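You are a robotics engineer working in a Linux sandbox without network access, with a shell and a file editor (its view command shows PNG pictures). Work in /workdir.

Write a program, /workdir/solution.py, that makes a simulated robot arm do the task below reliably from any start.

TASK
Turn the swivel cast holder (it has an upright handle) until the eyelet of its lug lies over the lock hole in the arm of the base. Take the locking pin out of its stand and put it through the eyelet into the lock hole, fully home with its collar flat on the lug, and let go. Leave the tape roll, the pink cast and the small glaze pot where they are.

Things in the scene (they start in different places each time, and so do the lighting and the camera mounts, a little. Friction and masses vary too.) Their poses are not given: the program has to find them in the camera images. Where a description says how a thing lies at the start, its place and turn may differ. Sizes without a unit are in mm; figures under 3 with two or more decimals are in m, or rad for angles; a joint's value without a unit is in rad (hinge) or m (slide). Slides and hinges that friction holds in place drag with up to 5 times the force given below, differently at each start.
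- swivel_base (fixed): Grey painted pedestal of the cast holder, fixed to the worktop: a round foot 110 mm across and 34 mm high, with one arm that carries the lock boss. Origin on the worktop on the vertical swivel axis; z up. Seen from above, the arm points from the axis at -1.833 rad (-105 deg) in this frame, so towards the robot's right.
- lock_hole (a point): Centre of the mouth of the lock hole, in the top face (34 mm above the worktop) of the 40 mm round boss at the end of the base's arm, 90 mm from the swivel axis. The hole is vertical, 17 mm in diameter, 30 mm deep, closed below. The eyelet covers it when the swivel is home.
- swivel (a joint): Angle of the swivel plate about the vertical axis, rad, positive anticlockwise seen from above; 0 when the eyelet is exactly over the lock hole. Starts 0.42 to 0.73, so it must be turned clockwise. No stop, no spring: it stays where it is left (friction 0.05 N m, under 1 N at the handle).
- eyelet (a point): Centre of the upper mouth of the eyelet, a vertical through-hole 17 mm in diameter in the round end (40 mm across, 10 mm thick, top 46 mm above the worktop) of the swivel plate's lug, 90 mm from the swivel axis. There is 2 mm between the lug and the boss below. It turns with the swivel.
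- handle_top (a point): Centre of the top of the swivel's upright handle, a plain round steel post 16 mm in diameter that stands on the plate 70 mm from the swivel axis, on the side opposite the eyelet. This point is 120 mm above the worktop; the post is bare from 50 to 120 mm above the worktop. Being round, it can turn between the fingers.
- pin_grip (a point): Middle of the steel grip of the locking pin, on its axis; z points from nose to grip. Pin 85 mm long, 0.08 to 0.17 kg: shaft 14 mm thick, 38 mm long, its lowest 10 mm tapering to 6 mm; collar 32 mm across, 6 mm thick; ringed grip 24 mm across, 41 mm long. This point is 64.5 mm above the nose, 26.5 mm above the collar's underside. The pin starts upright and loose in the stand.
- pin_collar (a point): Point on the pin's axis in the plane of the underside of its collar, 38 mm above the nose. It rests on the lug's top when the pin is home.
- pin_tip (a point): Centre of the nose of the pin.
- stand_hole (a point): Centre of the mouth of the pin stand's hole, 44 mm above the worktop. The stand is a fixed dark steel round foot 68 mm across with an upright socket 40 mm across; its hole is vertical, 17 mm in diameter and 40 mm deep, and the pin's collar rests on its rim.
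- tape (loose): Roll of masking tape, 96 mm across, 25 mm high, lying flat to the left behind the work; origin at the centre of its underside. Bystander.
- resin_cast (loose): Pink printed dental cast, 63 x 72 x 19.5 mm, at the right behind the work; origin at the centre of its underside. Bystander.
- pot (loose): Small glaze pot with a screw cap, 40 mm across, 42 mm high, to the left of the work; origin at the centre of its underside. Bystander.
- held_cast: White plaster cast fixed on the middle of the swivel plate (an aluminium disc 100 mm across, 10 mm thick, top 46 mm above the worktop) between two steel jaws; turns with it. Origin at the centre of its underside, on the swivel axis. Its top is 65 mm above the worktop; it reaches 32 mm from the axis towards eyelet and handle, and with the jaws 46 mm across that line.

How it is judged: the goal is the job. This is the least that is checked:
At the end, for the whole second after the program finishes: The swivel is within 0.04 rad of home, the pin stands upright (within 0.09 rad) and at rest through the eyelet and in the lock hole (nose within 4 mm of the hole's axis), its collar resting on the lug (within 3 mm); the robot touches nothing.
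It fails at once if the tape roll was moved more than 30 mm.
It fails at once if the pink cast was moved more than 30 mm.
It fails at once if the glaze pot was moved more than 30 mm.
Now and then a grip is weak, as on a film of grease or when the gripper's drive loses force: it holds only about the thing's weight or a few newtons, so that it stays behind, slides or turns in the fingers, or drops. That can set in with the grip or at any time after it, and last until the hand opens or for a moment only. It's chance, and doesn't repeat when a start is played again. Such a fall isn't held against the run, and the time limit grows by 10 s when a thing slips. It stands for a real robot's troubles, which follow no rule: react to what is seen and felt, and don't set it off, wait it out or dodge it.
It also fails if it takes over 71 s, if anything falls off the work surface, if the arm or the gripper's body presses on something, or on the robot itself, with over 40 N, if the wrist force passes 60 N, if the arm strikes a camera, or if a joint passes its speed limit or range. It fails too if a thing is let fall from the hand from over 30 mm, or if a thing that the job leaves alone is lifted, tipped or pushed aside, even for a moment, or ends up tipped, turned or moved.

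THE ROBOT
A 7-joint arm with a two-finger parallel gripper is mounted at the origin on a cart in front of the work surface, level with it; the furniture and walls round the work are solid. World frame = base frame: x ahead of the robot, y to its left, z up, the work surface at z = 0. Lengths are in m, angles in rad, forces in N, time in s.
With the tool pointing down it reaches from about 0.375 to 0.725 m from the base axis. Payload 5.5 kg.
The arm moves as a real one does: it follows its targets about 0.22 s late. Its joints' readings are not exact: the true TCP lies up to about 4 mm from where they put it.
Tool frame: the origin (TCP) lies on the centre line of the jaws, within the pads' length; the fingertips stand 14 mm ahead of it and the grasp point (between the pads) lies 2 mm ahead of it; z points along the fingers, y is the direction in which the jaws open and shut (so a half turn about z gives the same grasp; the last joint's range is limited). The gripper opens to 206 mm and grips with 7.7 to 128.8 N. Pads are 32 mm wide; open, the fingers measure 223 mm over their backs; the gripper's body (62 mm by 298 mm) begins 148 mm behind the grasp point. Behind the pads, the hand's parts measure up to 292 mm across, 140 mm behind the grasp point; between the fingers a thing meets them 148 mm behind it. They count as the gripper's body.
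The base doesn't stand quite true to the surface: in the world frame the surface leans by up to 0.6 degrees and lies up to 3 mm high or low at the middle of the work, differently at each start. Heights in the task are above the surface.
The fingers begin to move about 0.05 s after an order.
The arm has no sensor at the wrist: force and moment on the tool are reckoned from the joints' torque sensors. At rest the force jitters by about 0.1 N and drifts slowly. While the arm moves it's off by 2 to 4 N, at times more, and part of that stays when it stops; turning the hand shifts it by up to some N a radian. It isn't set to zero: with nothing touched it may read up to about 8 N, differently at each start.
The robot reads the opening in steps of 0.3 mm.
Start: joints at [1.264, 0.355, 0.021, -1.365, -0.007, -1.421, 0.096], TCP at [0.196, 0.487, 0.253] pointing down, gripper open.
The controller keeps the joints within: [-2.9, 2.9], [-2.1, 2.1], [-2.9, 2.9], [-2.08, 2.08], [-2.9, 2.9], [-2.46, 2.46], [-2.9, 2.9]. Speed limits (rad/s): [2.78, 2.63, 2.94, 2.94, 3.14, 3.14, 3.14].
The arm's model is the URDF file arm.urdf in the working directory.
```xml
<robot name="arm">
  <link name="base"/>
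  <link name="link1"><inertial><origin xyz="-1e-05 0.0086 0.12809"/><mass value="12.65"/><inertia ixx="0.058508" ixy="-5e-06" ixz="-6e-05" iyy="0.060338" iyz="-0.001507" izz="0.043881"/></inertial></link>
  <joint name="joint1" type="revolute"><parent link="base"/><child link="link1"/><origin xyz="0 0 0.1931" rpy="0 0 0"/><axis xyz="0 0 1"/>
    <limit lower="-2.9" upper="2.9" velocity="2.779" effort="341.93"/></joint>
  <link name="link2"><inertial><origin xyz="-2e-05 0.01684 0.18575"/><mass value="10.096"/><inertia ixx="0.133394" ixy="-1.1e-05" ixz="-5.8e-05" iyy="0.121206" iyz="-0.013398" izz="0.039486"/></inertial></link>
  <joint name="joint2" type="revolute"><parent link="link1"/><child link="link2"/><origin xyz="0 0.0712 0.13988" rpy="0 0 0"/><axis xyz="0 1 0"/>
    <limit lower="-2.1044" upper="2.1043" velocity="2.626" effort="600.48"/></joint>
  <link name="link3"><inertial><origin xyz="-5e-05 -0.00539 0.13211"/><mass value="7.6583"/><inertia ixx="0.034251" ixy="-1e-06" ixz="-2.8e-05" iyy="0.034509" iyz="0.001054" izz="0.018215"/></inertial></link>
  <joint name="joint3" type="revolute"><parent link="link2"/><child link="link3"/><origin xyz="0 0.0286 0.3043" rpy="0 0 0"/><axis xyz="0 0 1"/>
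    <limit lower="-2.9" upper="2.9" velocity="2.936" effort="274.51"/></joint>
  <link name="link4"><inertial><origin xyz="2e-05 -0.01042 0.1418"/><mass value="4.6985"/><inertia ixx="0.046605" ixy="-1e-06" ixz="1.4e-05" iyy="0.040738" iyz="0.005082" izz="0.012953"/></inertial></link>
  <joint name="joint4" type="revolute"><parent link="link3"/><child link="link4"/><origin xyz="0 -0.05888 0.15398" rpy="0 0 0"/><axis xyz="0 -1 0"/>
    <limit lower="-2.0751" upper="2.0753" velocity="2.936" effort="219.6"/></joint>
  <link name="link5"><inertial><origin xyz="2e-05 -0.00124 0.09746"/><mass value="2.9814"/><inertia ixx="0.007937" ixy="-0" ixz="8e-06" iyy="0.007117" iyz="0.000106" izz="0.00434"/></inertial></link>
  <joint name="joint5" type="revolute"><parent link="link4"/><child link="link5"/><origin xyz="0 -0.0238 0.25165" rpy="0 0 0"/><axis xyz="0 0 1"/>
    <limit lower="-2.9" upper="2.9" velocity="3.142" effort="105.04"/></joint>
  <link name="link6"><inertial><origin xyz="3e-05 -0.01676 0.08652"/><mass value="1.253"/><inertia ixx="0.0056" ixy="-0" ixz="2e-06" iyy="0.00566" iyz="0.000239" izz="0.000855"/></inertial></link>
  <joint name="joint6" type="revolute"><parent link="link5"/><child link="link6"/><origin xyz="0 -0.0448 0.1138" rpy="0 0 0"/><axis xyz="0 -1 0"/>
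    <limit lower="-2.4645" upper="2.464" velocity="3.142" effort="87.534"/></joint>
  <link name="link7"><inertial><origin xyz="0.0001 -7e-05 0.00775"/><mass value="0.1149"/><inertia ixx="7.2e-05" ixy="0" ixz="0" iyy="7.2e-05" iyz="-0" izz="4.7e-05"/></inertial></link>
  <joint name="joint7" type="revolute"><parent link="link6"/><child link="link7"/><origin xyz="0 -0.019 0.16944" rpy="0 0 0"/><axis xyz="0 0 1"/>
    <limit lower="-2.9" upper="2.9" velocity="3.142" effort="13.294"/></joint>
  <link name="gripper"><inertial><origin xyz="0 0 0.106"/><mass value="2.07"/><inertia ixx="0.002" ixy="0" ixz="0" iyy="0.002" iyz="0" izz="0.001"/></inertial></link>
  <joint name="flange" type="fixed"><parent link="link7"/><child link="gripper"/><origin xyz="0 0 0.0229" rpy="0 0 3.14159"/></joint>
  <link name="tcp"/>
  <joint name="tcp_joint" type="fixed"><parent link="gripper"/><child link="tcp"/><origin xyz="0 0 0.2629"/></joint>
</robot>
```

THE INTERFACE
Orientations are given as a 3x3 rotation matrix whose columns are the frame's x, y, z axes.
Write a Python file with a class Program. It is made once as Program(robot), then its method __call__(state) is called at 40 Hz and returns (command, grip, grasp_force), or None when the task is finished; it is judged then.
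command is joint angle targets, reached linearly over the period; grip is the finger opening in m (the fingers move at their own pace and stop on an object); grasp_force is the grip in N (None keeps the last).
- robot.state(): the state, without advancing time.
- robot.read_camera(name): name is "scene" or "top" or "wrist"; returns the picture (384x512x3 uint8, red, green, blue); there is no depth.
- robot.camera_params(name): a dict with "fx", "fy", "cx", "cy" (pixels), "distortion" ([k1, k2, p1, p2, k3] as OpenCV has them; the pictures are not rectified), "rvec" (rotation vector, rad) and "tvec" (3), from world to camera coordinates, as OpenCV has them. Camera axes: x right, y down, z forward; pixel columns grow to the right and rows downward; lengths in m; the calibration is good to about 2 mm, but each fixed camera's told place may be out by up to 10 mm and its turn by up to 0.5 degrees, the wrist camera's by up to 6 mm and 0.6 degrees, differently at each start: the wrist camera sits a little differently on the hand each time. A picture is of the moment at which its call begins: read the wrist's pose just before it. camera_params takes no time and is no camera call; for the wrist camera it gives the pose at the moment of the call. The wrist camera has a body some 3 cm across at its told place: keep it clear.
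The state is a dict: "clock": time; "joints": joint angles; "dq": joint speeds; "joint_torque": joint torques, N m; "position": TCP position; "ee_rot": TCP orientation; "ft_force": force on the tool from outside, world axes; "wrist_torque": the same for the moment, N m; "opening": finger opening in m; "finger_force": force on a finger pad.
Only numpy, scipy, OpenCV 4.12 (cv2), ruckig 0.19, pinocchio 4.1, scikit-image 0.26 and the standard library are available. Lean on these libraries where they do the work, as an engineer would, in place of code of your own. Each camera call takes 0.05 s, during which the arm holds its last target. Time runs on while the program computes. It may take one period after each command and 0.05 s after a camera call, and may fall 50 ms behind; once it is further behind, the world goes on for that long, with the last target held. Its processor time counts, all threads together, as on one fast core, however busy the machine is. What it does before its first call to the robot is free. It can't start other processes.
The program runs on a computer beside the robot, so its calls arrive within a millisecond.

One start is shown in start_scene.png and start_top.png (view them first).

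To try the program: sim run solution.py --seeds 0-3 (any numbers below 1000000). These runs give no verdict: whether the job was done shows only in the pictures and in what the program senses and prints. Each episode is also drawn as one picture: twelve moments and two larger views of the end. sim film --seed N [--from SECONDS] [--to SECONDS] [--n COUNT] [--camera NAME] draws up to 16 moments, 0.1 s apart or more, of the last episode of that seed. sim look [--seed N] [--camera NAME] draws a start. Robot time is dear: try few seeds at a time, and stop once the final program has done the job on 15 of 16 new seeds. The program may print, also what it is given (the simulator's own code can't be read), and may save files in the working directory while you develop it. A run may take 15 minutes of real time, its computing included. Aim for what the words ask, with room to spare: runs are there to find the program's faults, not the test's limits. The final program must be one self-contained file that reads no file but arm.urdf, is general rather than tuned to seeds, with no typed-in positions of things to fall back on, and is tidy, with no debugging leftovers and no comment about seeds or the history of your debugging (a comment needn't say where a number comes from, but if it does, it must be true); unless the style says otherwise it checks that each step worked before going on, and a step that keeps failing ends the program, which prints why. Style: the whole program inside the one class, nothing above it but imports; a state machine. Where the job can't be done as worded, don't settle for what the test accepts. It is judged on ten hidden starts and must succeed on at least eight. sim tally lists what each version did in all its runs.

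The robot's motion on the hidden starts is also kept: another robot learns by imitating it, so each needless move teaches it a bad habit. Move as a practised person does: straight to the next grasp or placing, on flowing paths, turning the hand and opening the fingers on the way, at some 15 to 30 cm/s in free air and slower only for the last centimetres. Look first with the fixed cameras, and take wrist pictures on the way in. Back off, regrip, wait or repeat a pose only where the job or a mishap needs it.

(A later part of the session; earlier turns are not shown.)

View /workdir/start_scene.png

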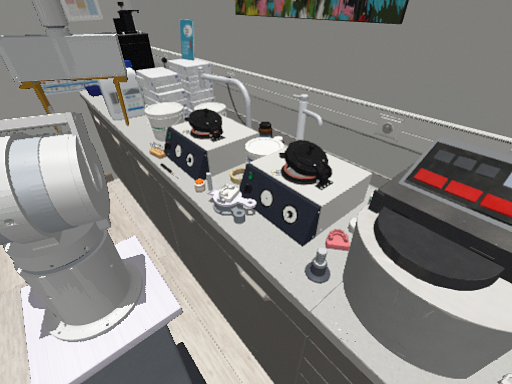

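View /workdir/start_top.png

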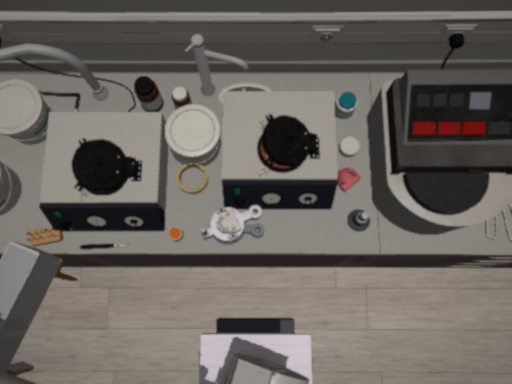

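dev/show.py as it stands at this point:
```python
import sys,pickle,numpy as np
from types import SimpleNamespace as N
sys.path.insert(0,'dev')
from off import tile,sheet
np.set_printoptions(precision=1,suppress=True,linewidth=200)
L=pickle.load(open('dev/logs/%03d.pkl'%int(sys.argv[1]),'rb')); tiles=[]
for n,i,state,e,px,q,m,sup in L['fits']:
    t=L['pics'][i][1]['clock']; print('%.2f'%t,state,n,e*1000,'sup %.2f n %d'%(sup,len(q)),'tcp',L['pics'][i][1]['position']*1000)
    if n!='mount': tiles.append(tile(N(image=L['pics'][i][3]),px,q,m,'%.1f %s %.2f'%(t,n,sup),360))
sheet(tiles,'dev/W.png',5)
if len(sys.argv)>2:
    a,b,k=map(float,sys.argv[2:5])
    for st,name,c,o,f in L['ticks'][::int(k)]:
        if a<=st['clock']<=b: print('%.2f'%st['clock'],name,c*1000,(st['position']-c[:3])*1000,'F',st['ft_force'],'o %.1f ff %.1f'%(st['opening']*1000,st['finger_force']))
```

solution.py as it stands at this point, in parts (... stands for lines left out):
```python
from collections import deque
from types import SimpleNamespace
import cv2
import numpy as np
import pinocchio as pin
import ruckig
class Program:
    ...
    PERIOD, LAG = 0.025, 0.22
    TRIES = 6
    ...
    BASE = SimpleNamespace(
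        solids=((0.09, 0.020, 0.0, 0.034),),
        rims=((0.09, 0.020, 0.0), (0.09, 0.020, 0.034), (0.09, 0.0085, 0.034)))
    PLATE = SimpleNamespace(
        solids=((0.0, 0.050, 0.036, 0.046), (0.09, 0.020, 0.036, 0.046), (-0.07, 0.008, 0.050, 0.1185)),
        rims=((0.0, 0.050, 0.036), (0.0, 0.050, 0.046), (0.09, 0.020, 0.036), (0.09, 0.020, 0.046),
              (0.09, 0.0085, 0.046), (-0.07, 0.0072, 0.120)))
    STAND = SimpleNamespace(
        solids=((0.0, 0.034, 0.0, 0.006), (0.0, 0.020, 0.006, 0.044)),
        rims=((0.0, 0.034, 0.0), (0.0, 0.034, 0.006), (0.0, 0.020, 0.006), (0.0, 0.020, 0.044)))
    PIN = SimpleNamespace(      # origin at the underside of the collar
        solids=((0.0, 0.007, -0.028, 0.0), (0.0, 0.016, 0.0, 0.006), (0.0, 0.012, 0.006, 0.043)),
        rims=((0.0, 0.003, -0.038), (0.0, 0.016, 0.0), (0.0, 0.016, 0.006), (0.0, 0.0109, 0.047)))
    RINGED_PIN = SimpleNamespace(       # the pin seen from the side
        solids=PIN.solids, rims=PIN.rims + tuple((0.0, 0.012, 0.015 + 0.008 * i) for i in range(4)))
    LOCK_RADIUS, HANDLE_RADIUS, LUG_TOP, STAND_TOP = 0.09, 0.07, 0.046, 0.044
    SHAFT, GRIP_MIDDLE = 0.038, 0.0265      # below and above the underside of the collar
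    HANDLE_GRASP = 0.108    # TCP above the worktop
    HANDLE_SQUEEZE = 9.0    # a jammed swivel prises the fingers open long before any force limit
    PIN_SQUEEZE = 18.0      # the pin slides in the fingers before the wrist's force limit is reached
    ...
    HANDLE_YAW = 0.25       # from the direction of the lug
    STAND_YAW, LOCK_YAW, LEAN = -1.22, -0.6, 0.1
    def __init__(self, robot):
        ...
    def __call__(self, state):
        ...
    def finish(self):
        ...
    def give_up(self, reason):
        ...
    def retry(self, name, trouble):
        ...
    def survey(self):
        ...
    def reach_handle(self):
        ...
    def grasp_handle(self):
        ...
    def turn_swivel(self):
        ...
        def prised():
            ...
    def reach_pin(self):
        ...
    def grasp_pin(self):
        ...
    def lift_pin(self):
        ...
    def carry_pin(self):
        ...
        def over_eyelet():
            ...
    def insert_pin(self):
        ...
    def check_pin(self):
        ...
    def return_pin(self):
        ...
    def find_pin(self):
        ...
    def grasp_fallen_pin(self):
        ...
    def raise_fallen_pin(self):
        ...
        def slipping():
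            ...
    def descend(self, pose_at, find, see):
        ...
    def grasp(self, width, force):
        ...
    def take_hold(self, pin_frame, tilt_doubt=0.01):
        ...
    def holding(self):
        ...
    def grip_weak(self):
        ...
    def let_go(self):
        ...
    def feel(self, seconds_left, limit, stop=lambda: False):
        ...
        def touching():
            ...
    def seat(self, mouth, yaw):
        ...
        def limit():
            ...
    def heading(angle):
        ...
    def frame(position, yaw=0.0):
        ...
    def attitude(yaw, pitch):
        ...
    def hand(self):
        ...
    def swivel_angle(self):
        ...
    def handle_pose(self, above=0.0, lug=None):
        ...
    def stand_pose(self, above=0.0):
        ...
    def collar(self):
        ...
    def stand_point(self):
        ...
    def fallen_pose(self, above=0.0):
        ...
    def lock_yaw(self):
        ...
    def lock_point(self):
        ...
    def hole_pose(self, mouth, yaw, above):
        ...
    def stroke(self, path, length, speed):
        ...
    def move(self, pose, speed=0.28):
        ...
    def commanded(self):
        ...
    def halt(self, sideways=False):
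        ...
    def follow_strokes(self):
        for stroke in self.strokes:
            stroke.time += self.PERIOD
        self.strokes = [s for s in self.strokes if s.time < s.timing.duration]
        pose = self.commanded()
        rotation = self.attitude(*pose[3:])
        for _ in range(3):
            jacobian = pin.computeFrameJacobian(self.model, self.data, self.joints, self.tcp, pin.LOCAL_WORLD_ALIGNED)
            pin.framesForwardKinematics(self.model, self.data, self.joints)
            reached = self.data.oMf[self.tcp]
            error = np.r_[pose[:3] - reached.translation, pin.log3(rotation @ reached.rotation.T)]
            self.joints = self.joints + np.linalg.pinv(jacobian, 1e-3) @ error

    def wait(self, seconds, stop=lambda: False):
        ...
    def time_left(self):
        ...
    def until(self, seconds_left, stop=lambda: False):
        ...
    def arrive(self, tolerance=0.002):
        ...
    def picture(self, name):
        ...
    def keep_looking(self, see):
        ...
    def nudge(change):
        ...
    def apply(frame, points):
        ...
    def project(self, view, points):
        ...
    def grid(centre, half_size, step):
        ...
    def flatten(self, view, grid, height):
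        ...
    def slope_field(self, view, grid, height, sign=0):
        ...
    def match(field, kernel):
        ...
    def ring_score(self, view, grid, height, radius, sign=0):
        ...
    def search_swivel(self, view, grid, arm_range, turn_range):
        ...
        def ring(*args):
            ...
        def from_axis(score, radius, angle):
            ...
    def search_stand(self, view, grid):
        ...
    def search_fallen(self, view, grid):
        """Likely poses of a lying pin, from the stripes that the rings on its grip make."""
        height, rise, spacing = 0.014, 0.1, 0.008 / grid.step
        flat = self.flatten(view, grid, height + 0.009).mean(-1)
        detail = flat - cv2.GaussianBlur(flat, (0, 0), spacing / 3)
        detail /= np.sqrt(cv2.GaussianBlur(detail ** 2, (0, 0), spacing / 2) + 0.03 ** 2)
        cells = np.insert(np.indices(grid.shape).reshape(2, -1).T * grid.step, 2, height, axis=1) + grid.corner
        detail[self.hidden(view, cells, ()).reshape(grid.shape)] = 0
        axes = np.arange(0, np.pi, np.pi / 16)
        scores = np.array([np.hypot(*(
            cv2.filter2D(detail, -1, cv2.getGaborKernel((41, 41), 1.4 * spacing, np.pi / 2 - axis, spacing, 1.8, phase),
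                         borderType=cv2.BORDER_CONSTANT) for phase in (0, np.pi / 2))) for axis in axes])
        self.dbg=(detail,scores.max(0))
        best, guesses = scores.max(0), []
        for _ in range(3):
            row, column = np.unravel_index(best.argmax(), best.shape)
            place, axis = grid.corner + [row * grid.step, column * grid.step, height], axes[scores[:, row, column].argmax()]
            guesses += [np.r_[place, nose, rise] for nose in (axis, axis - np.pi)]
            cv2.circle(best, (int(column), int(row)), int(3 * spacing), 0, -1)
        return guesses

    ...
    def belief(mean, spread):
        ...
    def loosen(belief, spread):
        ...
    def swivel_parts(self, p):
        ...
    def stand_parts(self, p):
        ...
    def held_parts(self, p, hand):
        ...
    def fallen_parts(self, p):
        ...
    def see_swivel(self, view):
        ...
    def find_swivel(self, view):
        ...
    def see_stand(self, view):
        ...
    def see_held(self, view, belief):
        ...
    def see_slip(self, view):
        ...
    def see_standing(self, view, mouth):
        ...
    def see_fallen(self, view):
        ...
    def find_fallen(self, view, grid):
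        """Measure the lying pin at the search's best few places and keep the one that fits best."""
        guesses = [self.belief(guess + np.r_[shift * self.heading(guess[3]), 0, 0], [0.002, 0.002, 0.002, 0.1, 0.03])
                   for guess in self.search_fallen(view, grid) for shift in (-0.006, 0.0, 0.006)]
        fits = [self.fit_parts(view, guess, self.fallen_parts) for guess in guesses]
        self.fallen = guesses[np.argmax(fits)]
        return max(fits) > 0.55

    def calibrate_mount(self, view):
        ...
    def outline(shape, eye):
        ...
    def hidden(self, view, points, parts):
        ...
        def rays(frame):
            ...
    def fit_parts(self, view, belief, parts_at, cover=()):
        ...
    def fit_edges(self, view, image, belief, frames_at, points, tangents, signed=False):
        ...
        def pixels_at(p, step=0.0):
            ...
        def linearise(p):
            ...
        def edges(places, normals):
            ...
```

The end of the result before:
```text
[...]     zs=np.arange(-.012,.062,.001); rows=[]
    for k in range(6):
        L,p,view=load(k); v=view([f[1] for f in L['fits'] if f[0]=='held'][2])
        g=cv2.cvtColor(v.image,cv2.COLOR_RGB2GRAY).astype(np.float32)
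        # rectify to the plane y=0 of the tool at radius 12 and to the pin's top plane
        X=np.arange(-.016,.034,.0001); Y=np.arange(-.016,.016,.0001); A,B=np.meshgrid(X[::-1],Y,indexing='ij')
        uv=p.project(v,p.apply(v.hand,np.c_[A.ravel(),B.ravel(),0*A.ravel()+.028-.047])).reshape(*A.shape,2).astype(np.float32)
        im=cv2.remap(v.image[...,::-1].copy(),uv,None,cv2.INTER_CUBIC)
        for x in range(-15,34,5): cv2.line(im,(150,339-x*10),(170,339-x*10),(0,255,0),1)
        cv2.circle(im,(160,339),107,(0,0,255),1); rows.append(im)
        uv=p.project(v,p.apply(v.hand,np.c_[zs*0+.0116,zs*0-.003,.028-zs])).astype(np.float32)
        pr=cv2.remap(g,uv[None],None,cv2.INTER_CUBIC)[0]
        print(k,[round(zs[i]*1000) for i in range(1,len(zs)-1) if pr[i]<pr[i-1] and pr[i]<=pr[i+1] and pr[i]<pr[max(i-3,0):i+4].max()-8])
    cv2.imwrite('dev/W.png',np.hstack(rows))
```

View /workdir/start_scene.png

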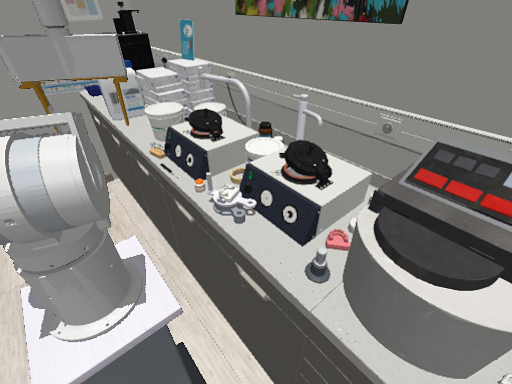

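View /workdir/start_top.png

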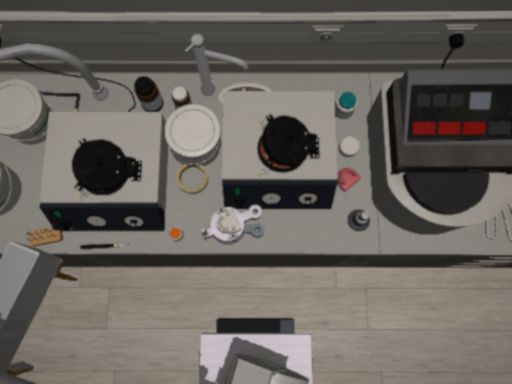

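```bash
cd /workdir && python - <<'E'
s=open('solution.py').read()
s=s.replace("        self.dbg=(detail,scores.max(0))\n","")
s=s.replace("""        for _ in range(3):
            row, column = np.unravel_index(best.argmax(), best.shape)
            place, axis = grid.corner + [row * grid.step, column * grid.step, height], axes[scores[:, row, column].argmax()]
""","""        for _ in range(5):
            row, column = np.unravel_index(best.argmax(), best.shape)
            place = grid.corner + [row * grid.step, column * grid.step, height]
            axis = axes[scores[:, row, column].argmax()]
""")
s=s.replace("""        return max(fits) > 0.55
""","""        return max(fits) > 0.6
""")
open('solution.py','w').write(s)
E
python dev/mk.py dev/drop.py; sim run dev/run.py --seeds 205
```

```text
seed 205: ran (42.71 s, 0.78 s of it while the program computed)
  peaks (forces smoothed over 0.04 s; joint_speed as a share of its limit): {'wrist_N': 16.28, 'joint_speed': 0.79}
  printed:
    drop at [ 0.44913406 -0.17691544  0.04336519] 0.21984406726812455 -0.45
    11.8 s: the pin has dropped; going to find_pin
    30.3 s: the pin is not seen in the lock; going to find_pin
    35.3 s: the swivel has been knocked from home; going to reach_handle
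    Done: the swivel is home and locked.
    log dev/logs/022.pkl
seed 205 drawn, picture: /workdir/pics/film_31_205.png
1 run
```

View /workdir/pics/film_31_205.png

```bash
cd /workdir && python dev/show.py 22 12 43 12 | cut -c1-170
```

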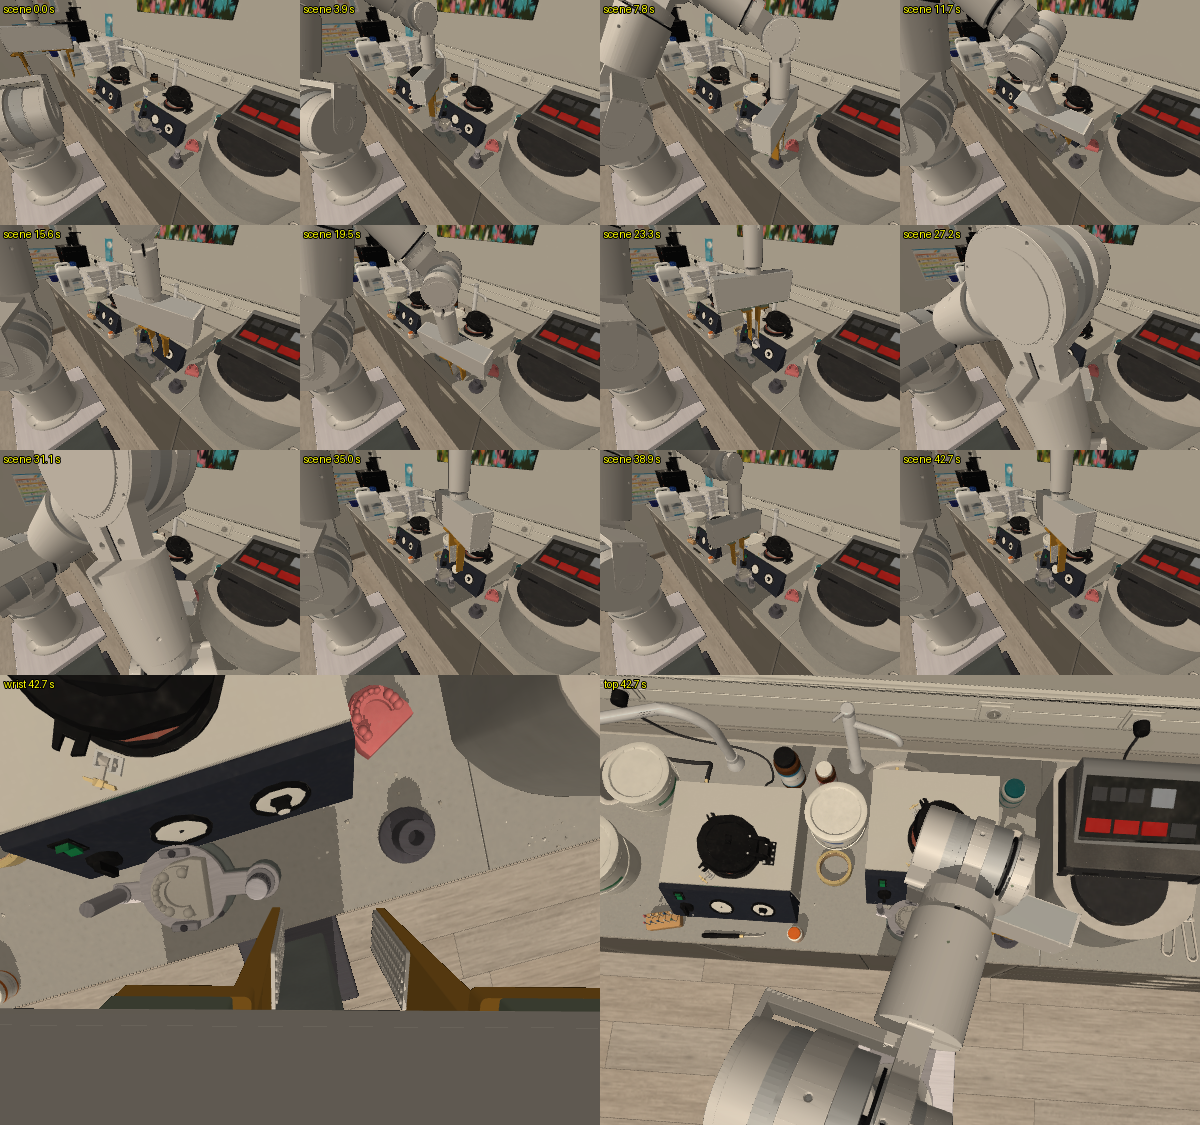

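```text
0.00 survey mount [ 2.   3.8  0.9 -1.1  0.8 -3. ] sup 1.00 n 112 tcp [195.4 486.9 252.1]
1.73 reach_handle mount [ 1.8  3.8  1.  -1.1  0.7 -3.9] sup 1.00 n 112 tcp [319.4 259.  229.3]
2.67 reach_handle swivel [  469.6   -19.     -1.3 -1769.4 -1188.8] sup 0.76 n 389 tcp [427.7  56.4 207.4]
3.05 reach_handle swivel [  469.5   -18.5    -1.4 -1769.5 -1188.1] sup 0.76 n 392 tcp [437.9  48.  172.3]
4.85 turn_swivel swivel [  469.    -18.1    -1.2 -1769.7 -1778.5] sup 0.60 n 289 tcp [483.6  50.2 105.7]
6.75 reach_pin stand [ 446.4 -284.5   -2.9   -0.2   -0.2] sup 0.92 n 268 tcp [ 455.8 -207.8  160. ]
7.00 reach_pin stand [ 446.6 -283.6   -2.3   -0.2   -0. ] sup 0.94 n 272 tcp [ 451.  -261.3  159.9]
7.38 reach_pin stand [ 446.6 -282.8   -2.8   -0.1    0.1] sup 0.91 n 272 tcp [ 452.  -283.7  133.9]
8.15 grasp_pin held [ -0.8   0.2   1.  107.3] sup 0.90 n 63 tcp [ 447.1 -283.2   68.8]
13.57 find_pin swivel [  469.    -16.9    -1.8 -1770.4 -1779.2] sup 0.77 n 386 tcp [ 430.  -165.7  230.2]
13.62 find_pin other [ 454.3 -107.    43.4] sup 0.47 n 104 tcp [ 428.4 -165.2  230.2]
13.62 find_pin other [ 450.3 -282.    39.6] sup 0.50 n 113 tcp [ 428.4 -165.2  230.2]
13.62 find_pin other [ 425.8 -192.2   12.   205.3   90.3] sup 0.68 n 289 tcp [ 428.4 -165.2  230.2]
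13.62 find_pin other [ 426.4 -192.1   12.7  204.7  100.9] sup 0.70 n 293 tcp [ 428.4 -165.2  230.2]
13.62 find_pin other [ 432.3 -190.7   12.6  201.9  102.9] sup 0.56 n 293 tcp [ 428.4 -165.2  230.2]
13.62 find_pin other [  429.   -191.6    12.7 -2948.4    97. ] sup 0.51 n 300 tcp [ 428.4 -165.2  230.2]
13.62 find_pin other [  428.6  -191.6    11.8 -2944.8   103.7] sup 0.49 n 300 tcp [ 428.4 -165.2  230.2]
13.62 find_pin other [  422.   -193.2    12.2 -2973.9   100.2] sup 0.47 n 300 tcp [ 428.4 -165.2  230.2]
13.62 find_pin other [ 469.4  -78.4   12.9 2845.6   99.7] sup 0.25 n 301 tcp [ 428.4 -165.2  230.2]
13.62 find_pin other [ 466.9  -79.4   12.1 2798.8   98.4] sup 0.23 n 301 tcp [ 428.4 -165.2  230.2]
13.62 find_pin other [ 460.9  -76.8   12.8 2860.   109.9] sup 0.19 n 301 tcp [ 428.4 -165.2  230.2]
13.62 find_pin other [461.  -76.3  12.4 -60.3 100.3] sup 0.30 n 293 tcp [ 428.4 -165.2  230.2]
13.62 find_pin other [ 463.   -78.6   12.3 -205.8  103.6] sup 0.17 n 294 tcp [ 428.4 -165.2  230.2]
13.62 find_pin other [ 472.   -81.2   11.9 -255.3   98.5] sup 0.26 n 294 tcp [ 428.4 -165.2  230.2]
13.62 find_pin other [ 336.7 -465.5   12.4   76.4  102.6] sup 0.33 n 282 tcp [ 428.4 -165.2  230.2]
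13.62 find_pin other [ 343.9 -466.    12.1   23.8   99.6] sup 0.33 n 282 tcp [ 428.4 -165.2  230.2]
13.62 find_pin other [ 351.5 -466.1   12.   -68.3   90.4] sup 0.38 n 282 tcp [ 428.4 -165.2  230.2]
13.62 find_pin other [  349.   -466.3    12.9 -3123.6   102.3] sup 0.44 n 296 tcp [ 428.4 -165.2  230.2]
13.62 find_pin other [  340.9  -466.2    13.2 -3155.4    98.7] sup 0.42 n 291 tcp [ 428.4 -165.2  230.2]
13.62 find_pin other [  335.8  -465.5    13.3 -3155.6   117.6] sup 0.44 n 287 tcp [ 428.4 -165.2  230.2]
13.62 find_pin other [ 363.2 -177.9   11.9 1381.1   89.7] sup 0.28 n 307 tcp [ 428.4 -165.2  230.2]
13.62 find_pin other [ 365.3 -170.7   10.8 1498.5   86.7] sup 0.38 n 307 tcp [ 428.4 -165.2  230.2]
13.62 find_pin other [ 365.6 -169.2   11.1 1504.2  102. ] sup 0.36 n 279 tcp [ 428.4 -165.2  230.2]
13.62 find_pin other [  365.   -165.5    11.3 -1437.4    96.7] sup 0.29 n 270 tcp [ 428.4 -165.2  230.2]
13.62 find_pin other [  361.9  -172.8    12.2 -1634.7   108.4] sup 0.37 n 263 tcp [ 428.4 -165.2  230.2]
13.62 find_pin other [  361.5  -180.2    12.4 -1587.8    99. ] sup 0.33 n 255 tcp [ 428.4 -165.2  230.2]
13.62 find_pin other [487.7  85.7  12.5 -49.8 109.7] sup 0.35 n 312 tcp [ 428.4 -165.2  230.2]
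13.62 find_pin other [491.7  84.4  12.2 -22.5 103.5] sup 0.29 n 312 tcp [ 428.4 -165.2  230.2]
13.62 find_pin other [500.   87.6  14.  214.2 115.7] sup 0.32 n 312 tcp [ 428.4 -165.2  230.2]
13.62 find_pin other [  496.7    82.8    11.4 -3063.     83.4] sup 0.23 n 312 tcp [ 428.4 -165.2  230.2]
13.62 find_pin other [  491.4    84.1    12.1 -3004.4    97.3] sup 0.31 n 313 tcp [ 428.4 -165.2  230.2]
13.62 find_pin other [  491.     83.8    11.8 -3008.3    99.6] sup 0.30 n 320 tcp [ 428.4 -165.2  230.2]
15.28 grasp_fallen_pin fallen [ 426.3 -190.4   12.6  205.5   99.5] sup 0.65 n 307 tcp [ 420.9 -192.7  189.5]
16.08 grasp_fallen_pin fallen [ 426.  -190.2   12.9  201.4  110.5] sup 0.69 n 307 tcp [ 420.2 -192.7  136.4]
18.56 grasp_fallen_pin fallen [ 426.7 -189.6   13.3  210.5  118.4] sup 0.66 n 302 tcp [ 421.9 -191.    56.5]
19.88 grasp_fallen_pin fallen [ 427.1 -189.3   13.6  211.   121.8] sup 0.77 n 300 tcp [ 422.4 -190.5   26.1]
20.21 grasp_fallen_pin held [    2.7    -0.1     9.  -1436.8] sup 0.74 n 217 tcp [ 422.4 -190.5   21.7]
25.98 raise_fallen_pin swivel [  467.6   -12.2    -1.2 -1767.5 -1774.4] sup 0.69 n 468 tcp [ 443.8 -110.6  161.4]
26.31 carry_pin other [    2.9    -0.2     9.1 -1440.6] sup 0.77 n 217 tcp [ 444.9 -110.4  162.1]
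26.31 carry_pin held [    2.9    -0.2     9.1 -1440.3] sup 0.77 n 217 tcp [ 444.9 -110.4  162.1]
26.31 carry_pin swivel [  467.4   -12.5    -1.  -1766.7 -1774. ] sup 0.69 n 467 tcp [ 444.9 -110.4  162.1]
26.61 carry_pin other [    2.8    -0.2     9.1 -1428.9] sup 0.66 n 217 tcp [ 445.2 -108.4  143.1]
26.61 carry_pin held [    2.9    -0.2     9.1 -1433.8] sup 0.69 n 217 tcp [ 445.2 -108.4  143.1]
26.61 carry_pin swivel [  467.9   -11.9    -1.3 -1766.1 -1773.4] sup 0.64 n 492 tcp [ 445.2 -108.4  143.1]
28.53 insert_pin other [    2.6    -0.2     8.8 -1393. ] sup 0.54 n 217 tcp [ 444.3 -106.2   75.7]
28.53 insert_pin held [    2.9    -0.2     8.8 -1417.5] sup 0.49 n 217 tcp [ 444.3 -106.2   75.7]
29.38 check_pin other [450.4 -99.8  44.7] sup 0.52 n 215 tcp [ 443.2 -107.3  122.8]
29.53 check_pin other [ 450.  -100.2   45.2] sup 0.57 n 215 tcp [ 444.  -106.8  128.9]
29.68 check_pin other [450.8 -99.1  44.8] sup 0.60 n 215 tcp [ 444.1 -106.3  129.8]
29.83 check_pin other [450.9 -99.1  44.8] sup 0.63 n 215 tcp [ 444.  -106.2  130.1]
29.98 check_pin other [450.6 -99.5  44.8] sup 0.64 n 215 tcp [ 444.  -106.1  130.2]
30.13 check_pin other [450.3 -99.9  45. ] sup 0.64 n 215 tcp [ 444.  -106.2  130.4]
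35.28 find_pin swivel [  465.4   -16.     -1.4 -1765.8 -1838.4] sup 0.54 n 385 tcp [ 427.1 -160.1  230.1]
35.78 reach_handle mount [ 1.9  3.8  1.  -1.1  0.4 -4. ] sup 1.00 n 112 tcp [ 432.1 -150.2  230.8]
36.73 reach_handle swivel [  467.4   -16.6    -1.4 -1765.9 -1796.9] sup 0.39 n 319 tcp [480.6  39.3 207. ]
36.88 reach_handle swivel [  468.4   -17.1    -1.5 -1766.  -1790.7] sup 0.40 n 316 tcp [485.8  48.2 198.2]
37.03 reach_handle swivel [  469.2   -17.8    -1.2 -1766.  -1781.1] sup 0.53 n 318 tcp [484.9  49.5 184.5]
37.41 reach_handle swivel [  469.5   -17.8    -1.5 -1766.3 -1780.6] sup 0.58 n 320 tcp [484.4  50.8 152.4]
38.61 turn_swivel swivel [  469.6   -17.5    -1.6 -1766.6 -1779.7] sup 0.57 n 290 tcp [484.1  50.8 106.7]
41.31 find_pin swivel [  469.    -16.5    -2.2 -1767.5 -1777.8] sup 0.70 n 387 tcp [ 428.9 -163.9  228.1]
41.36 find_pin other [ 451.4 -104.9   44. ] sup 0.96 n 106 tcp [ 428.7 -164.   228.2]
12.12 find_pin [ 449.1 -176.9   97.8  219.8 -450. ] [  4.9  -3.7 -13.6] F [ 0.6 -1.5 -3.3] o 60.1 ff 0.0
12.43 find_pin [ 449.1 -176.9  155.9  219.8 -450. ] [ -4.5   3.1 -48.7] F [-0.1 -1.  -5.7] o 60.1 ff 0.0
12.72 find_pin [ 448.  -176.2  200.4  191.7 -425.7] [ -0.2   1.7 -34.8] F [-1.8  0.9 -2.1] o 60.1 ff 0.0
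13.03 find_pin [ 436.  -168.9  219.3 -114.6 -160.5] [  1.2  -8.2 -20.6] F [-1.8 -3.5 -3.1] o 60.1 ff 0.0
13.32 find_pin [ 428.7 -164.5  230.  -299.2   -0.7] [ 4.2  0.4 -5.9] F [ 0.  -0.8 -1.6] o 60.1 ff 0.0
14.28 grasp_fallen_pin [ 428.7 -164.6  229.8 -297.8   -1.1] [-0.2  0.2  0.1] F [-1.6 -2.9 -2.4] o 60.1 ff 0.0
14.58 grasp_fallen_pin [ 426.  -176.3  213.8  -90.4 -108. ] [ 5.2 10.1 13.5] F [-0.5 -2.5 -0.7] o 60.1 ff 0.0
14.88 grasp_fallen_pin [ 422.4 -192.1  192.1  188.7 -251.8] [ 3.4 15.5 13.1] F [-1.7 -1.5  0.5] o 60.1 ff 0.0
15.18 grasp_fallen_pin [ 422.2 -193.   190.9  204.7 -260. ] [-2.6  1.3 -0.8] F [-2.6 -1.1  0.3] o 60.1 ff 0.0
15.53 grasp_fallen_pin [ 422.2 -192.7  180.1  204.9 -260. ] [ 0.3  0.1 10.3] F [-3.4 -1.  -1.3] o 46.9 ff 0.0
15.83 grasp_fallen_pin [ 422.1 -191.6  136.1  205.3 -260. ] [ 2.1 -1.  36.5] F [-0.7 -1.3  0.6] o 46.0 ff 0.0
16.18 grasp_fallen_pin [ 422.1 -191.2  120.4  205.5 -260. ] [-3.1 -1.3  6.7] F [-2.1 -2.7 -0.3] o 46.0 ff 0.0
16.48 grasp_fallen_pin [ 422.1 -191.2  111.7  205.  -260. ] [ 1.3 -1.   8.4] F [-2.6 -1.8  1.6] o 46.0 ff 0.0
16.78 grasp_fallen_pin [ 422.  -191.2  102.7  204.4 -260. ] [-0.1 -0.1  7. ] F [-1.5 -2.8  1. ] o 46.0 ff 0.0
17.08 grasp_fallen_pin [ 422.  -191.2   93.7  203.9 -260. ] [ 0.1 -0.1  7.1] F [ 0.1 -1.5 -0.8] o 46.0 ff 0.0
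17.38 grasp_fallen_pin [ 421.9 -191.1   84.7  203.4 -260. ] [ 0.1 -0.   7.1] F [-0.2 -1.3 -1.5] o 46.0 ff 0.0
17.68 grasp_fallen_pin [ 421.9 -191.1   75.7  202.8 -260. ] [ 0.1 -0.   7. ] F [ 0.2 -1.  -1.4] o 46.0 ff 0.0
17.98 grasp_fallen_pin [ 421.9 -191.1   66.7  202.3 -260. ] [ 0.1 -0.   7.1] F [-0.7 -1.8  0. ] o 46.0 ff 0.0
18.28 grasp_fallen_pin [ 421.8 -191.    57.7  201.8 -260. ] [ 0.1 -0.   7.1] F [-0.1 -1.9 -0.3] o 46.0 ff 0.0
18.63 grasp_fallen_pin [ 421.8 -191.    51.   201.4 -260. ] [-0.   0.   3.3] F [ 0.4 -2.7  1.1] o 46.0 ff 0.0
18.93 grasp_fallen_pin [ 422.  -190.9   44.   203.6 -260. ] [ 0.3 -0.4  5.8] F [-0.  -3.7  1.2] o 46.0 ff 0.0
19.23 grasp_fallen_pin [ 422.2 -190.7   36.5  205.9 -260. ] [-0.2 -0.   5.7] F [ 0.1 -2.9  0.7] o 46.0 ff 0.0
19.53 grasp_fallen_pin [ 422.3 -190.6   29.   208.2 -260. ] [-0.1 -0.1  5.9] F [-0.6 -2.1  0.5] o 46.0 ff 0.0
19.83 grasp_fallen_pin [ 422.5 -190.5   21.8  210.4 -260. ] [-0.1 -0.1  5.6] F [-0.1 -1.7 -0.1] o 46.0 ff 0.0
20.18 grasp_fallen_pin [ 422.5 -190.5   21.5  210.5 -260. ] [-0.2  0.   0.2] F [ 1.1 -0.7  0.2] o 24.2 ff 0.2
20.53 raise_fallen_pin [ 422.5 -190.5   44.8  210.5 -260. ] [  0.1  -0.1 -23.1] F [ 1.6 -1.4 -0.4] o 23.6 ff 18.0
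20.83 raise_fallen_pin [ 422.5 -190.5  104.5  210.5 -260. ] [ -2.2   1.4 -49.3] F [-0.2 -3.8 -5.9] o 23.6 ff 18.0
21.13 raise_fallen_pin [ 422.5 -190.5  164.5  210.5 -260. ] [ -0.    1.4 -50. ] F [-1.1 -2.2 -3.5] o 23.6 ff 18.0
21.43 raise_fallen_pin [ 423.2 -188.5  200.2  152.8 -254.1] [  0.4  -1.1 -27.2] F [-1.9 -2.  -3.9] o 23.6 ff 18.0
21.73 raise_fallen_pin [ 427.  -177.   203.2 -189.5 -219. ] [ -1.5 -11.2  -3.7] F [-0.  -4.6 -3.9] o 23.6 ff 18.0
22.03 raise_fallen_pin [ 431.2 -164.2  206.1 -568.5 -180.2] [ -4.1 -11.2  -2.5] F [ 1.8 -4.5 -2.7] o 23.6 ff 18.0
22.33 raise_fallen_pin [ 435.4 -151.4  209.1 -947.4 -141.3] [ -5.3 -10.9  -1.7] F [-2.2 -2.4 -3.8] o 23.6 ff 18.0
22.63 raise_fallen_pin [  439.6  -138.7   212.1 -1326.3  -102.5] [-2.9 -8.6 -1.8] F [-2.   0.1 -2.7] o 23.6 ff 18.0
22.93 raise_fallen_pin [  443.9  -125.9   215.1 -1705.3   -63.6] [ -2.9 -11.4  -1.3] F [-0.3  0.6 -3.2] o 23.6 ff 18.0
23.23 raise_fallen_pin [  448.1  -113.1   218.1 -2084.2   -24.8] [ -2.9 -11.7  -1.4] F [-3.  -1.7 -3.9] o 23.6 ff 18.0
23.53 raise_fallen_pin [  450.6  -105.3   218.3 -2320.7    40. ] [-1.3 -7.5  1.2] F [-2.3 -0.1 -3.1] o 23.6 ff 18.0
23.83 raise_fallen_pin [  449.8  -106.    210.4 -2325.9   241.4] [2.3 4.9 5.1] F [-0.7  1.4 -1.8] o 23.6 ff 18.0
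24.13 raise_fallen_pin [  448.9  -106.9   202.2 -2325.9   446.7] [-1.1  5.3  5.4] F [-0.4  1.3 -1. ] o 23.6 ff 18.0
24.43 raise_fallen_pin [  448.1  -107.8   194.  -2325.9   651.9] [0.9 1.1 8.4] F [-1.   0.8 -1.9] o 23.6 ff 18.0
24.73 raise_fallen_pin [  447.3  -108.7   185.8 -2325.9   857.2] [-0.9 -0.8  6.9] F [-2.2  0.6 -0.7] o 23.6 ff 18.0
25.03 raise_fallen_pin [  446.4  -109.5   177.6 -2325.9  1062.4] [-1.  -1.   5.6] F [-1.4  1.8 -0.7] o 23.6 ff 18.0
25.33 raise_fallen_pin [  445.6  -110.4   169.4 -2325.9  1267.7] [-1.1 -0.2  4.5] F [-0.6 -1.9  0.9] o 23.6 ff 18.0
25.63 raise_fallen_pin [  444.9  -111.1   162.8 -2325.9  1432.3] [-1.6  1.9  2.9] F [-1.5  0.7 -3.4] o 23.6 ff 18.0
25.93 raise_fallen_pin [  444.9  -111.1   162.6 -2325.9  1436.8] [-1.4  0.6 -2. ] F [-2.  -1.1 -2.9] o 23.6 ff 18.0
26.28 carry_pin [  444.3  -108.9   147.1 -2323.3  1436.8] [ 0.6 -1.6 15.4] F [-1.5  1.4 -2.4] o 23.6 ff 18.0
26.68 insert_pin [  443.8  -106.5   131.2 -2320.8  1436.8] [ 1.5 -1.4  6.6] F [-1.6 -2.3 -0.9] o 23.6 ff 18.0
26.98 insert_pin [  443.9  -106.5   120.5 -2320.7  1436.2] [ 0.4 -0.4  9.8] F [-2.7  0.5 -0.6] o 23.6 ff 18.0
27.28 insert_pin [  443.9  -106.4   107.  -2320.6  1435.4] [ 0.1 -0.1 10.5] F [-2.4  0.9 -1.5] o 23.6 ff 18.0
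27.58 insert_pin [  444.   -106.4    93.5 -2320.5  1434.7] [-0.  -0.1 10.6] F [-2.  -0.9 -0.5] o 23.6 ff 18.0
27.88 insert_pin [  444.1  -106.3    80.  -2320.4  1434. ] [ 0.  -0.2 10.6] F [-2.5 -3.   0.1] o 23.6 ff 18.0
28.18 insert_pin [  444.1  -106.3    75.6 -2320.4  1433.8] [ 0.1 -0.2  3.1] F [-2.6 -5.2 -1.2] o 23.6 ff 18.0
28.48 insert_pin [  444.1  -106.3    77.  -2320.4  1433.8] [ 0.2 -0.  -1.2] F [-2.4 -4.7  8.8] o 23.6 ff 18.0
28.83 insert_pin [  444.1  -106.3    81.1 -2320.4  1433.8] [-0.   0.4 -5.4] F [-1.8  0.4 -0.3] o 55.9 ff 0.0
29.13 check_pin [  444.1  -106.3   123.8 -2320.4  1433.8] [  0.1  -0.8 -35.3] F [-2.3  1.3 -4.4] o 58.6 ff 0.0
29.48 check_pin [  444.1  -106.3   130.7 -2320.4  1433.8] [-0.2 -0.8 -2.7] F [-2.5 -0.9 -2.9] o 58.6 ff 0.0
29.93 check_pin [  444.1  -106.3   130.7 -2320.4  1433.8] [-0.1  0.2 -0.5] F [-2.2 -1.5 -4.5] o 58.6 ff 0.0
30.33 find_pin [  444.1  -106.3   130.7 -2320.4  1433.8] [-0.  -0.1  0. ] F [-2.4 -1.2 -4.2] o 58.6 ff 0.0
30.63 find_pin [  444.1  -106.3   141.6 -2320.4  1433.8] [  0.   -0.1 -10.8] F [-2.5 -1.5 -4.4] o 60.1 ff 0.0
30.93 find_pin [  444.1  -106.3   192.1 -2320.4  1431.6] [ -0.1   0.2 -37.5] F [-2.  -0.5 -4.7] o 60.1 ff 0.0
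31.23 find_pin [  444.1  -106.3   200.  -2320.4  1277.9] [ 0.  -0.2 -4.9] F [-2.7 -0.8 -4.4] o 60.1 ff 0.0
31.53 find_pin [  444.1  -106.3   200.  -2320.4  1072.7] [1.6 1.  3.8] F [-2.8 -0.9 -3. ] o 60.1 ff 0.0
31.83 find_pin [  444.1  -106.3   200.  -2320.4   867.4] [1.  3.4 3.6] F [ 0.1 -0.9 -1.4] o 60.1 ff 0.0
32.13 find_pin [  444.1  -106.3   200.  -2320.4   662.2] [-1.9  7.3  1.7] F [-0.6 -0.3 -2.3] o 60.1 ff 0.0
32.43 find_pin [  444.1  -106.3   200.  -2320.4   456.9] [-4.3  8.   0.1] F [ 0.6 -0.9 -0.2] o 60.1 ff 0.0
32.73 find_pin [  444.1  -106.3   200.  -2320.4   251.6] [-6.7  8.  -1.2] F [-0.7  0.9  0.7] o 60.1 ff 0.0
33.03 find_pin [  444.1  -106.4   200.  -2318.2    49. ] [-5.2  2.6  1.8] F [-0.5  2.1 -0.2] o 60.1 ff 0.0
33.33 find_pin [  442.4  -112.2   203.2 -2104.2     0. ] [-1.6  8.4 -1. ] F [-1.8  3.4 -1.4] o 60.1 ff 0.0
33.63 find_pin [  439.   -124.2   209.7 -1665.5     0. ] [-0.5 13.7 -6.1] F [-1.6  2.4 -1.7] o 60.1 ff 0.0
33.93 find_pin [  435.5  -136.3   216.3 -1223.4     0. ] [ 1.6 12.7 -4.6] F [-2.5  2.7 -4.6] o 60.1 ff 0.0
34.23 find_pin [ 432.1 -148.3  222.9 -781.2    0. ] [ 2.1 12.7 -4.4] F [-0.7  1.5 -1.9] o 60.1 ff 0.0
34.53 find_pin [ 429.  -159.2  228.8 -383.     0. ] [ 1.5 11.6 -4. ] F [-0.9  0.7 -1.5] o 60.1 ff 0.0
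34.83 find_pin [ 428.4 -161.5  230.  -300.     0. ] [-1.4  4.9 -0.9] F [-0.5 -0.5 -1.5] o 60.1 ff 0.0
35.13 find_pin [ 428.4 -161.5  230.  -300.     0. ] [-1.8  2.2 -0.3] F [-0.8 -0.8 -0.2] o 60.1 ff 0.0
35.48 reach_handle [ 429.6 -156.8  229.5 -328.1    0. ] [-1.4 -4.4  1.4] F [-1.4 -0.8  0. ] o 68.2 ff 0.0
35.78 reach_handle [ 443.9 -101.9  223.5 -660.2    0. ] [-11.8 -48.2   7.4] F [-1.1 -5.1 -1.3] o 70.0 ff 0.0
36.13 reach_handle [  462.9   -28.8   215.4 -1102.3     0. ] [-13.7 -57.9   9.6] F [-1.9 -4.5 -1.7] o 70.0 ff 0.0
36.43 reach_handle [  480.2    37.3   208.2 -1502.6     0. ] [-15.8 -54.1   6.8] F [-1.7 -1.7 -1.5] o 70.0 ff 0.0
36.73 reach_handle [  483.9    51.5   184.6 -1588.4     0. ] [ -3.3 -12.2  22.4] F [-1.8  1.   0.2] o 70.0 ff 0.0
37.18 reach_handle [  483.9    51.4   151.3 -1578.3     0. ] [-0.5 -1.7 19.5] F [-1.9 -0.2  1.5] o 70.0 ff 0.0
37.53 grasp_handle [  484.     50.7   121.9 -1530.6     0. ] [-0.6 -0.5 19. ] F [-2.  -1.   0.5] o 68.2 ff 0.0
37.83 grasp_handle [  484.     50.7   106.5 -1530.6     0. ] [0.  0.8 9.8] F [-1.9  0.9 -1.9] o 38.3 ff 0.0
38.13 grasp_handle [  484.     50.7   106.5 -1530.6     0. ] [ 0.1 -0.1  0.7] F [-2.5 -1.2 -0.9] o 16.4 ff 0.0
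38.43 turn_swivel [  483.1    50.9   107.2 -1516.3     0. ] [ 1.2 -0.2 -0.2] F [-2.6 -4.3 14.6] o 15.8 ff 9.0
38.78 turn_swivel [  483.1    50.9   107.3 -1516.3     0. ] [ 0.4  0.1 -1. ] F [-2.2 -0.9 -0.1] o 26.0 ff 0.0
39.08 turn_swivel [  483.1    50.9   137.4 -1516.3     0. ] [ -1.6   0.1 -29.9] F [-1.   0.1 -3.4] o 50.8 ff 0.0
39.38 find_pin [  483.1    50.9   112.7 -1516.3     0. ] [4.3 2.4 9.2] F [-1.5  0.4  0.9] o 59.8 ff 0.0
39.68 find_pin [  483.1    50.9   158.5 -1516.3     0. ] [ -3.5  -0.3 -41.5] F [-1.6  1.3 -4. ] o 60.1 ff 0.0
39.98 find_pin [  481.2    43.6   200.2 -1474.9     0. ] [  1.9   6.9 -32.4] F [-1.8 -0.6 -2.1] o 60.1 ff 0.0
40.28 find_pin [  465.4   -19.3   209.8 -1119.3     0. ] [ 15.7  52.3 -10.3] F [-1.1  4.4 -1. ] o 60.1 ff 0.0
40.58 find_pin [ 445.8  -97.5  220.7 -677.2    0. ] [19.  61.8 -9. ] F [-0.9  2.  -1.4] o 60.1 ff 0.0
40.88 find_pin [ 430.6 -158.2  229.2 -333.9    0. ] [12.1 45.1 -8.3] F [-1.7 -0.7 -1.2] o 60.1 ff 0.0
41.18 find_pin [ 429.1 -164.2  230.  -300.     0. ] [ 1.2  3.8 -2.5] F [-0.5 -0.4 -0. ] o 60.1 ff 0.0
```

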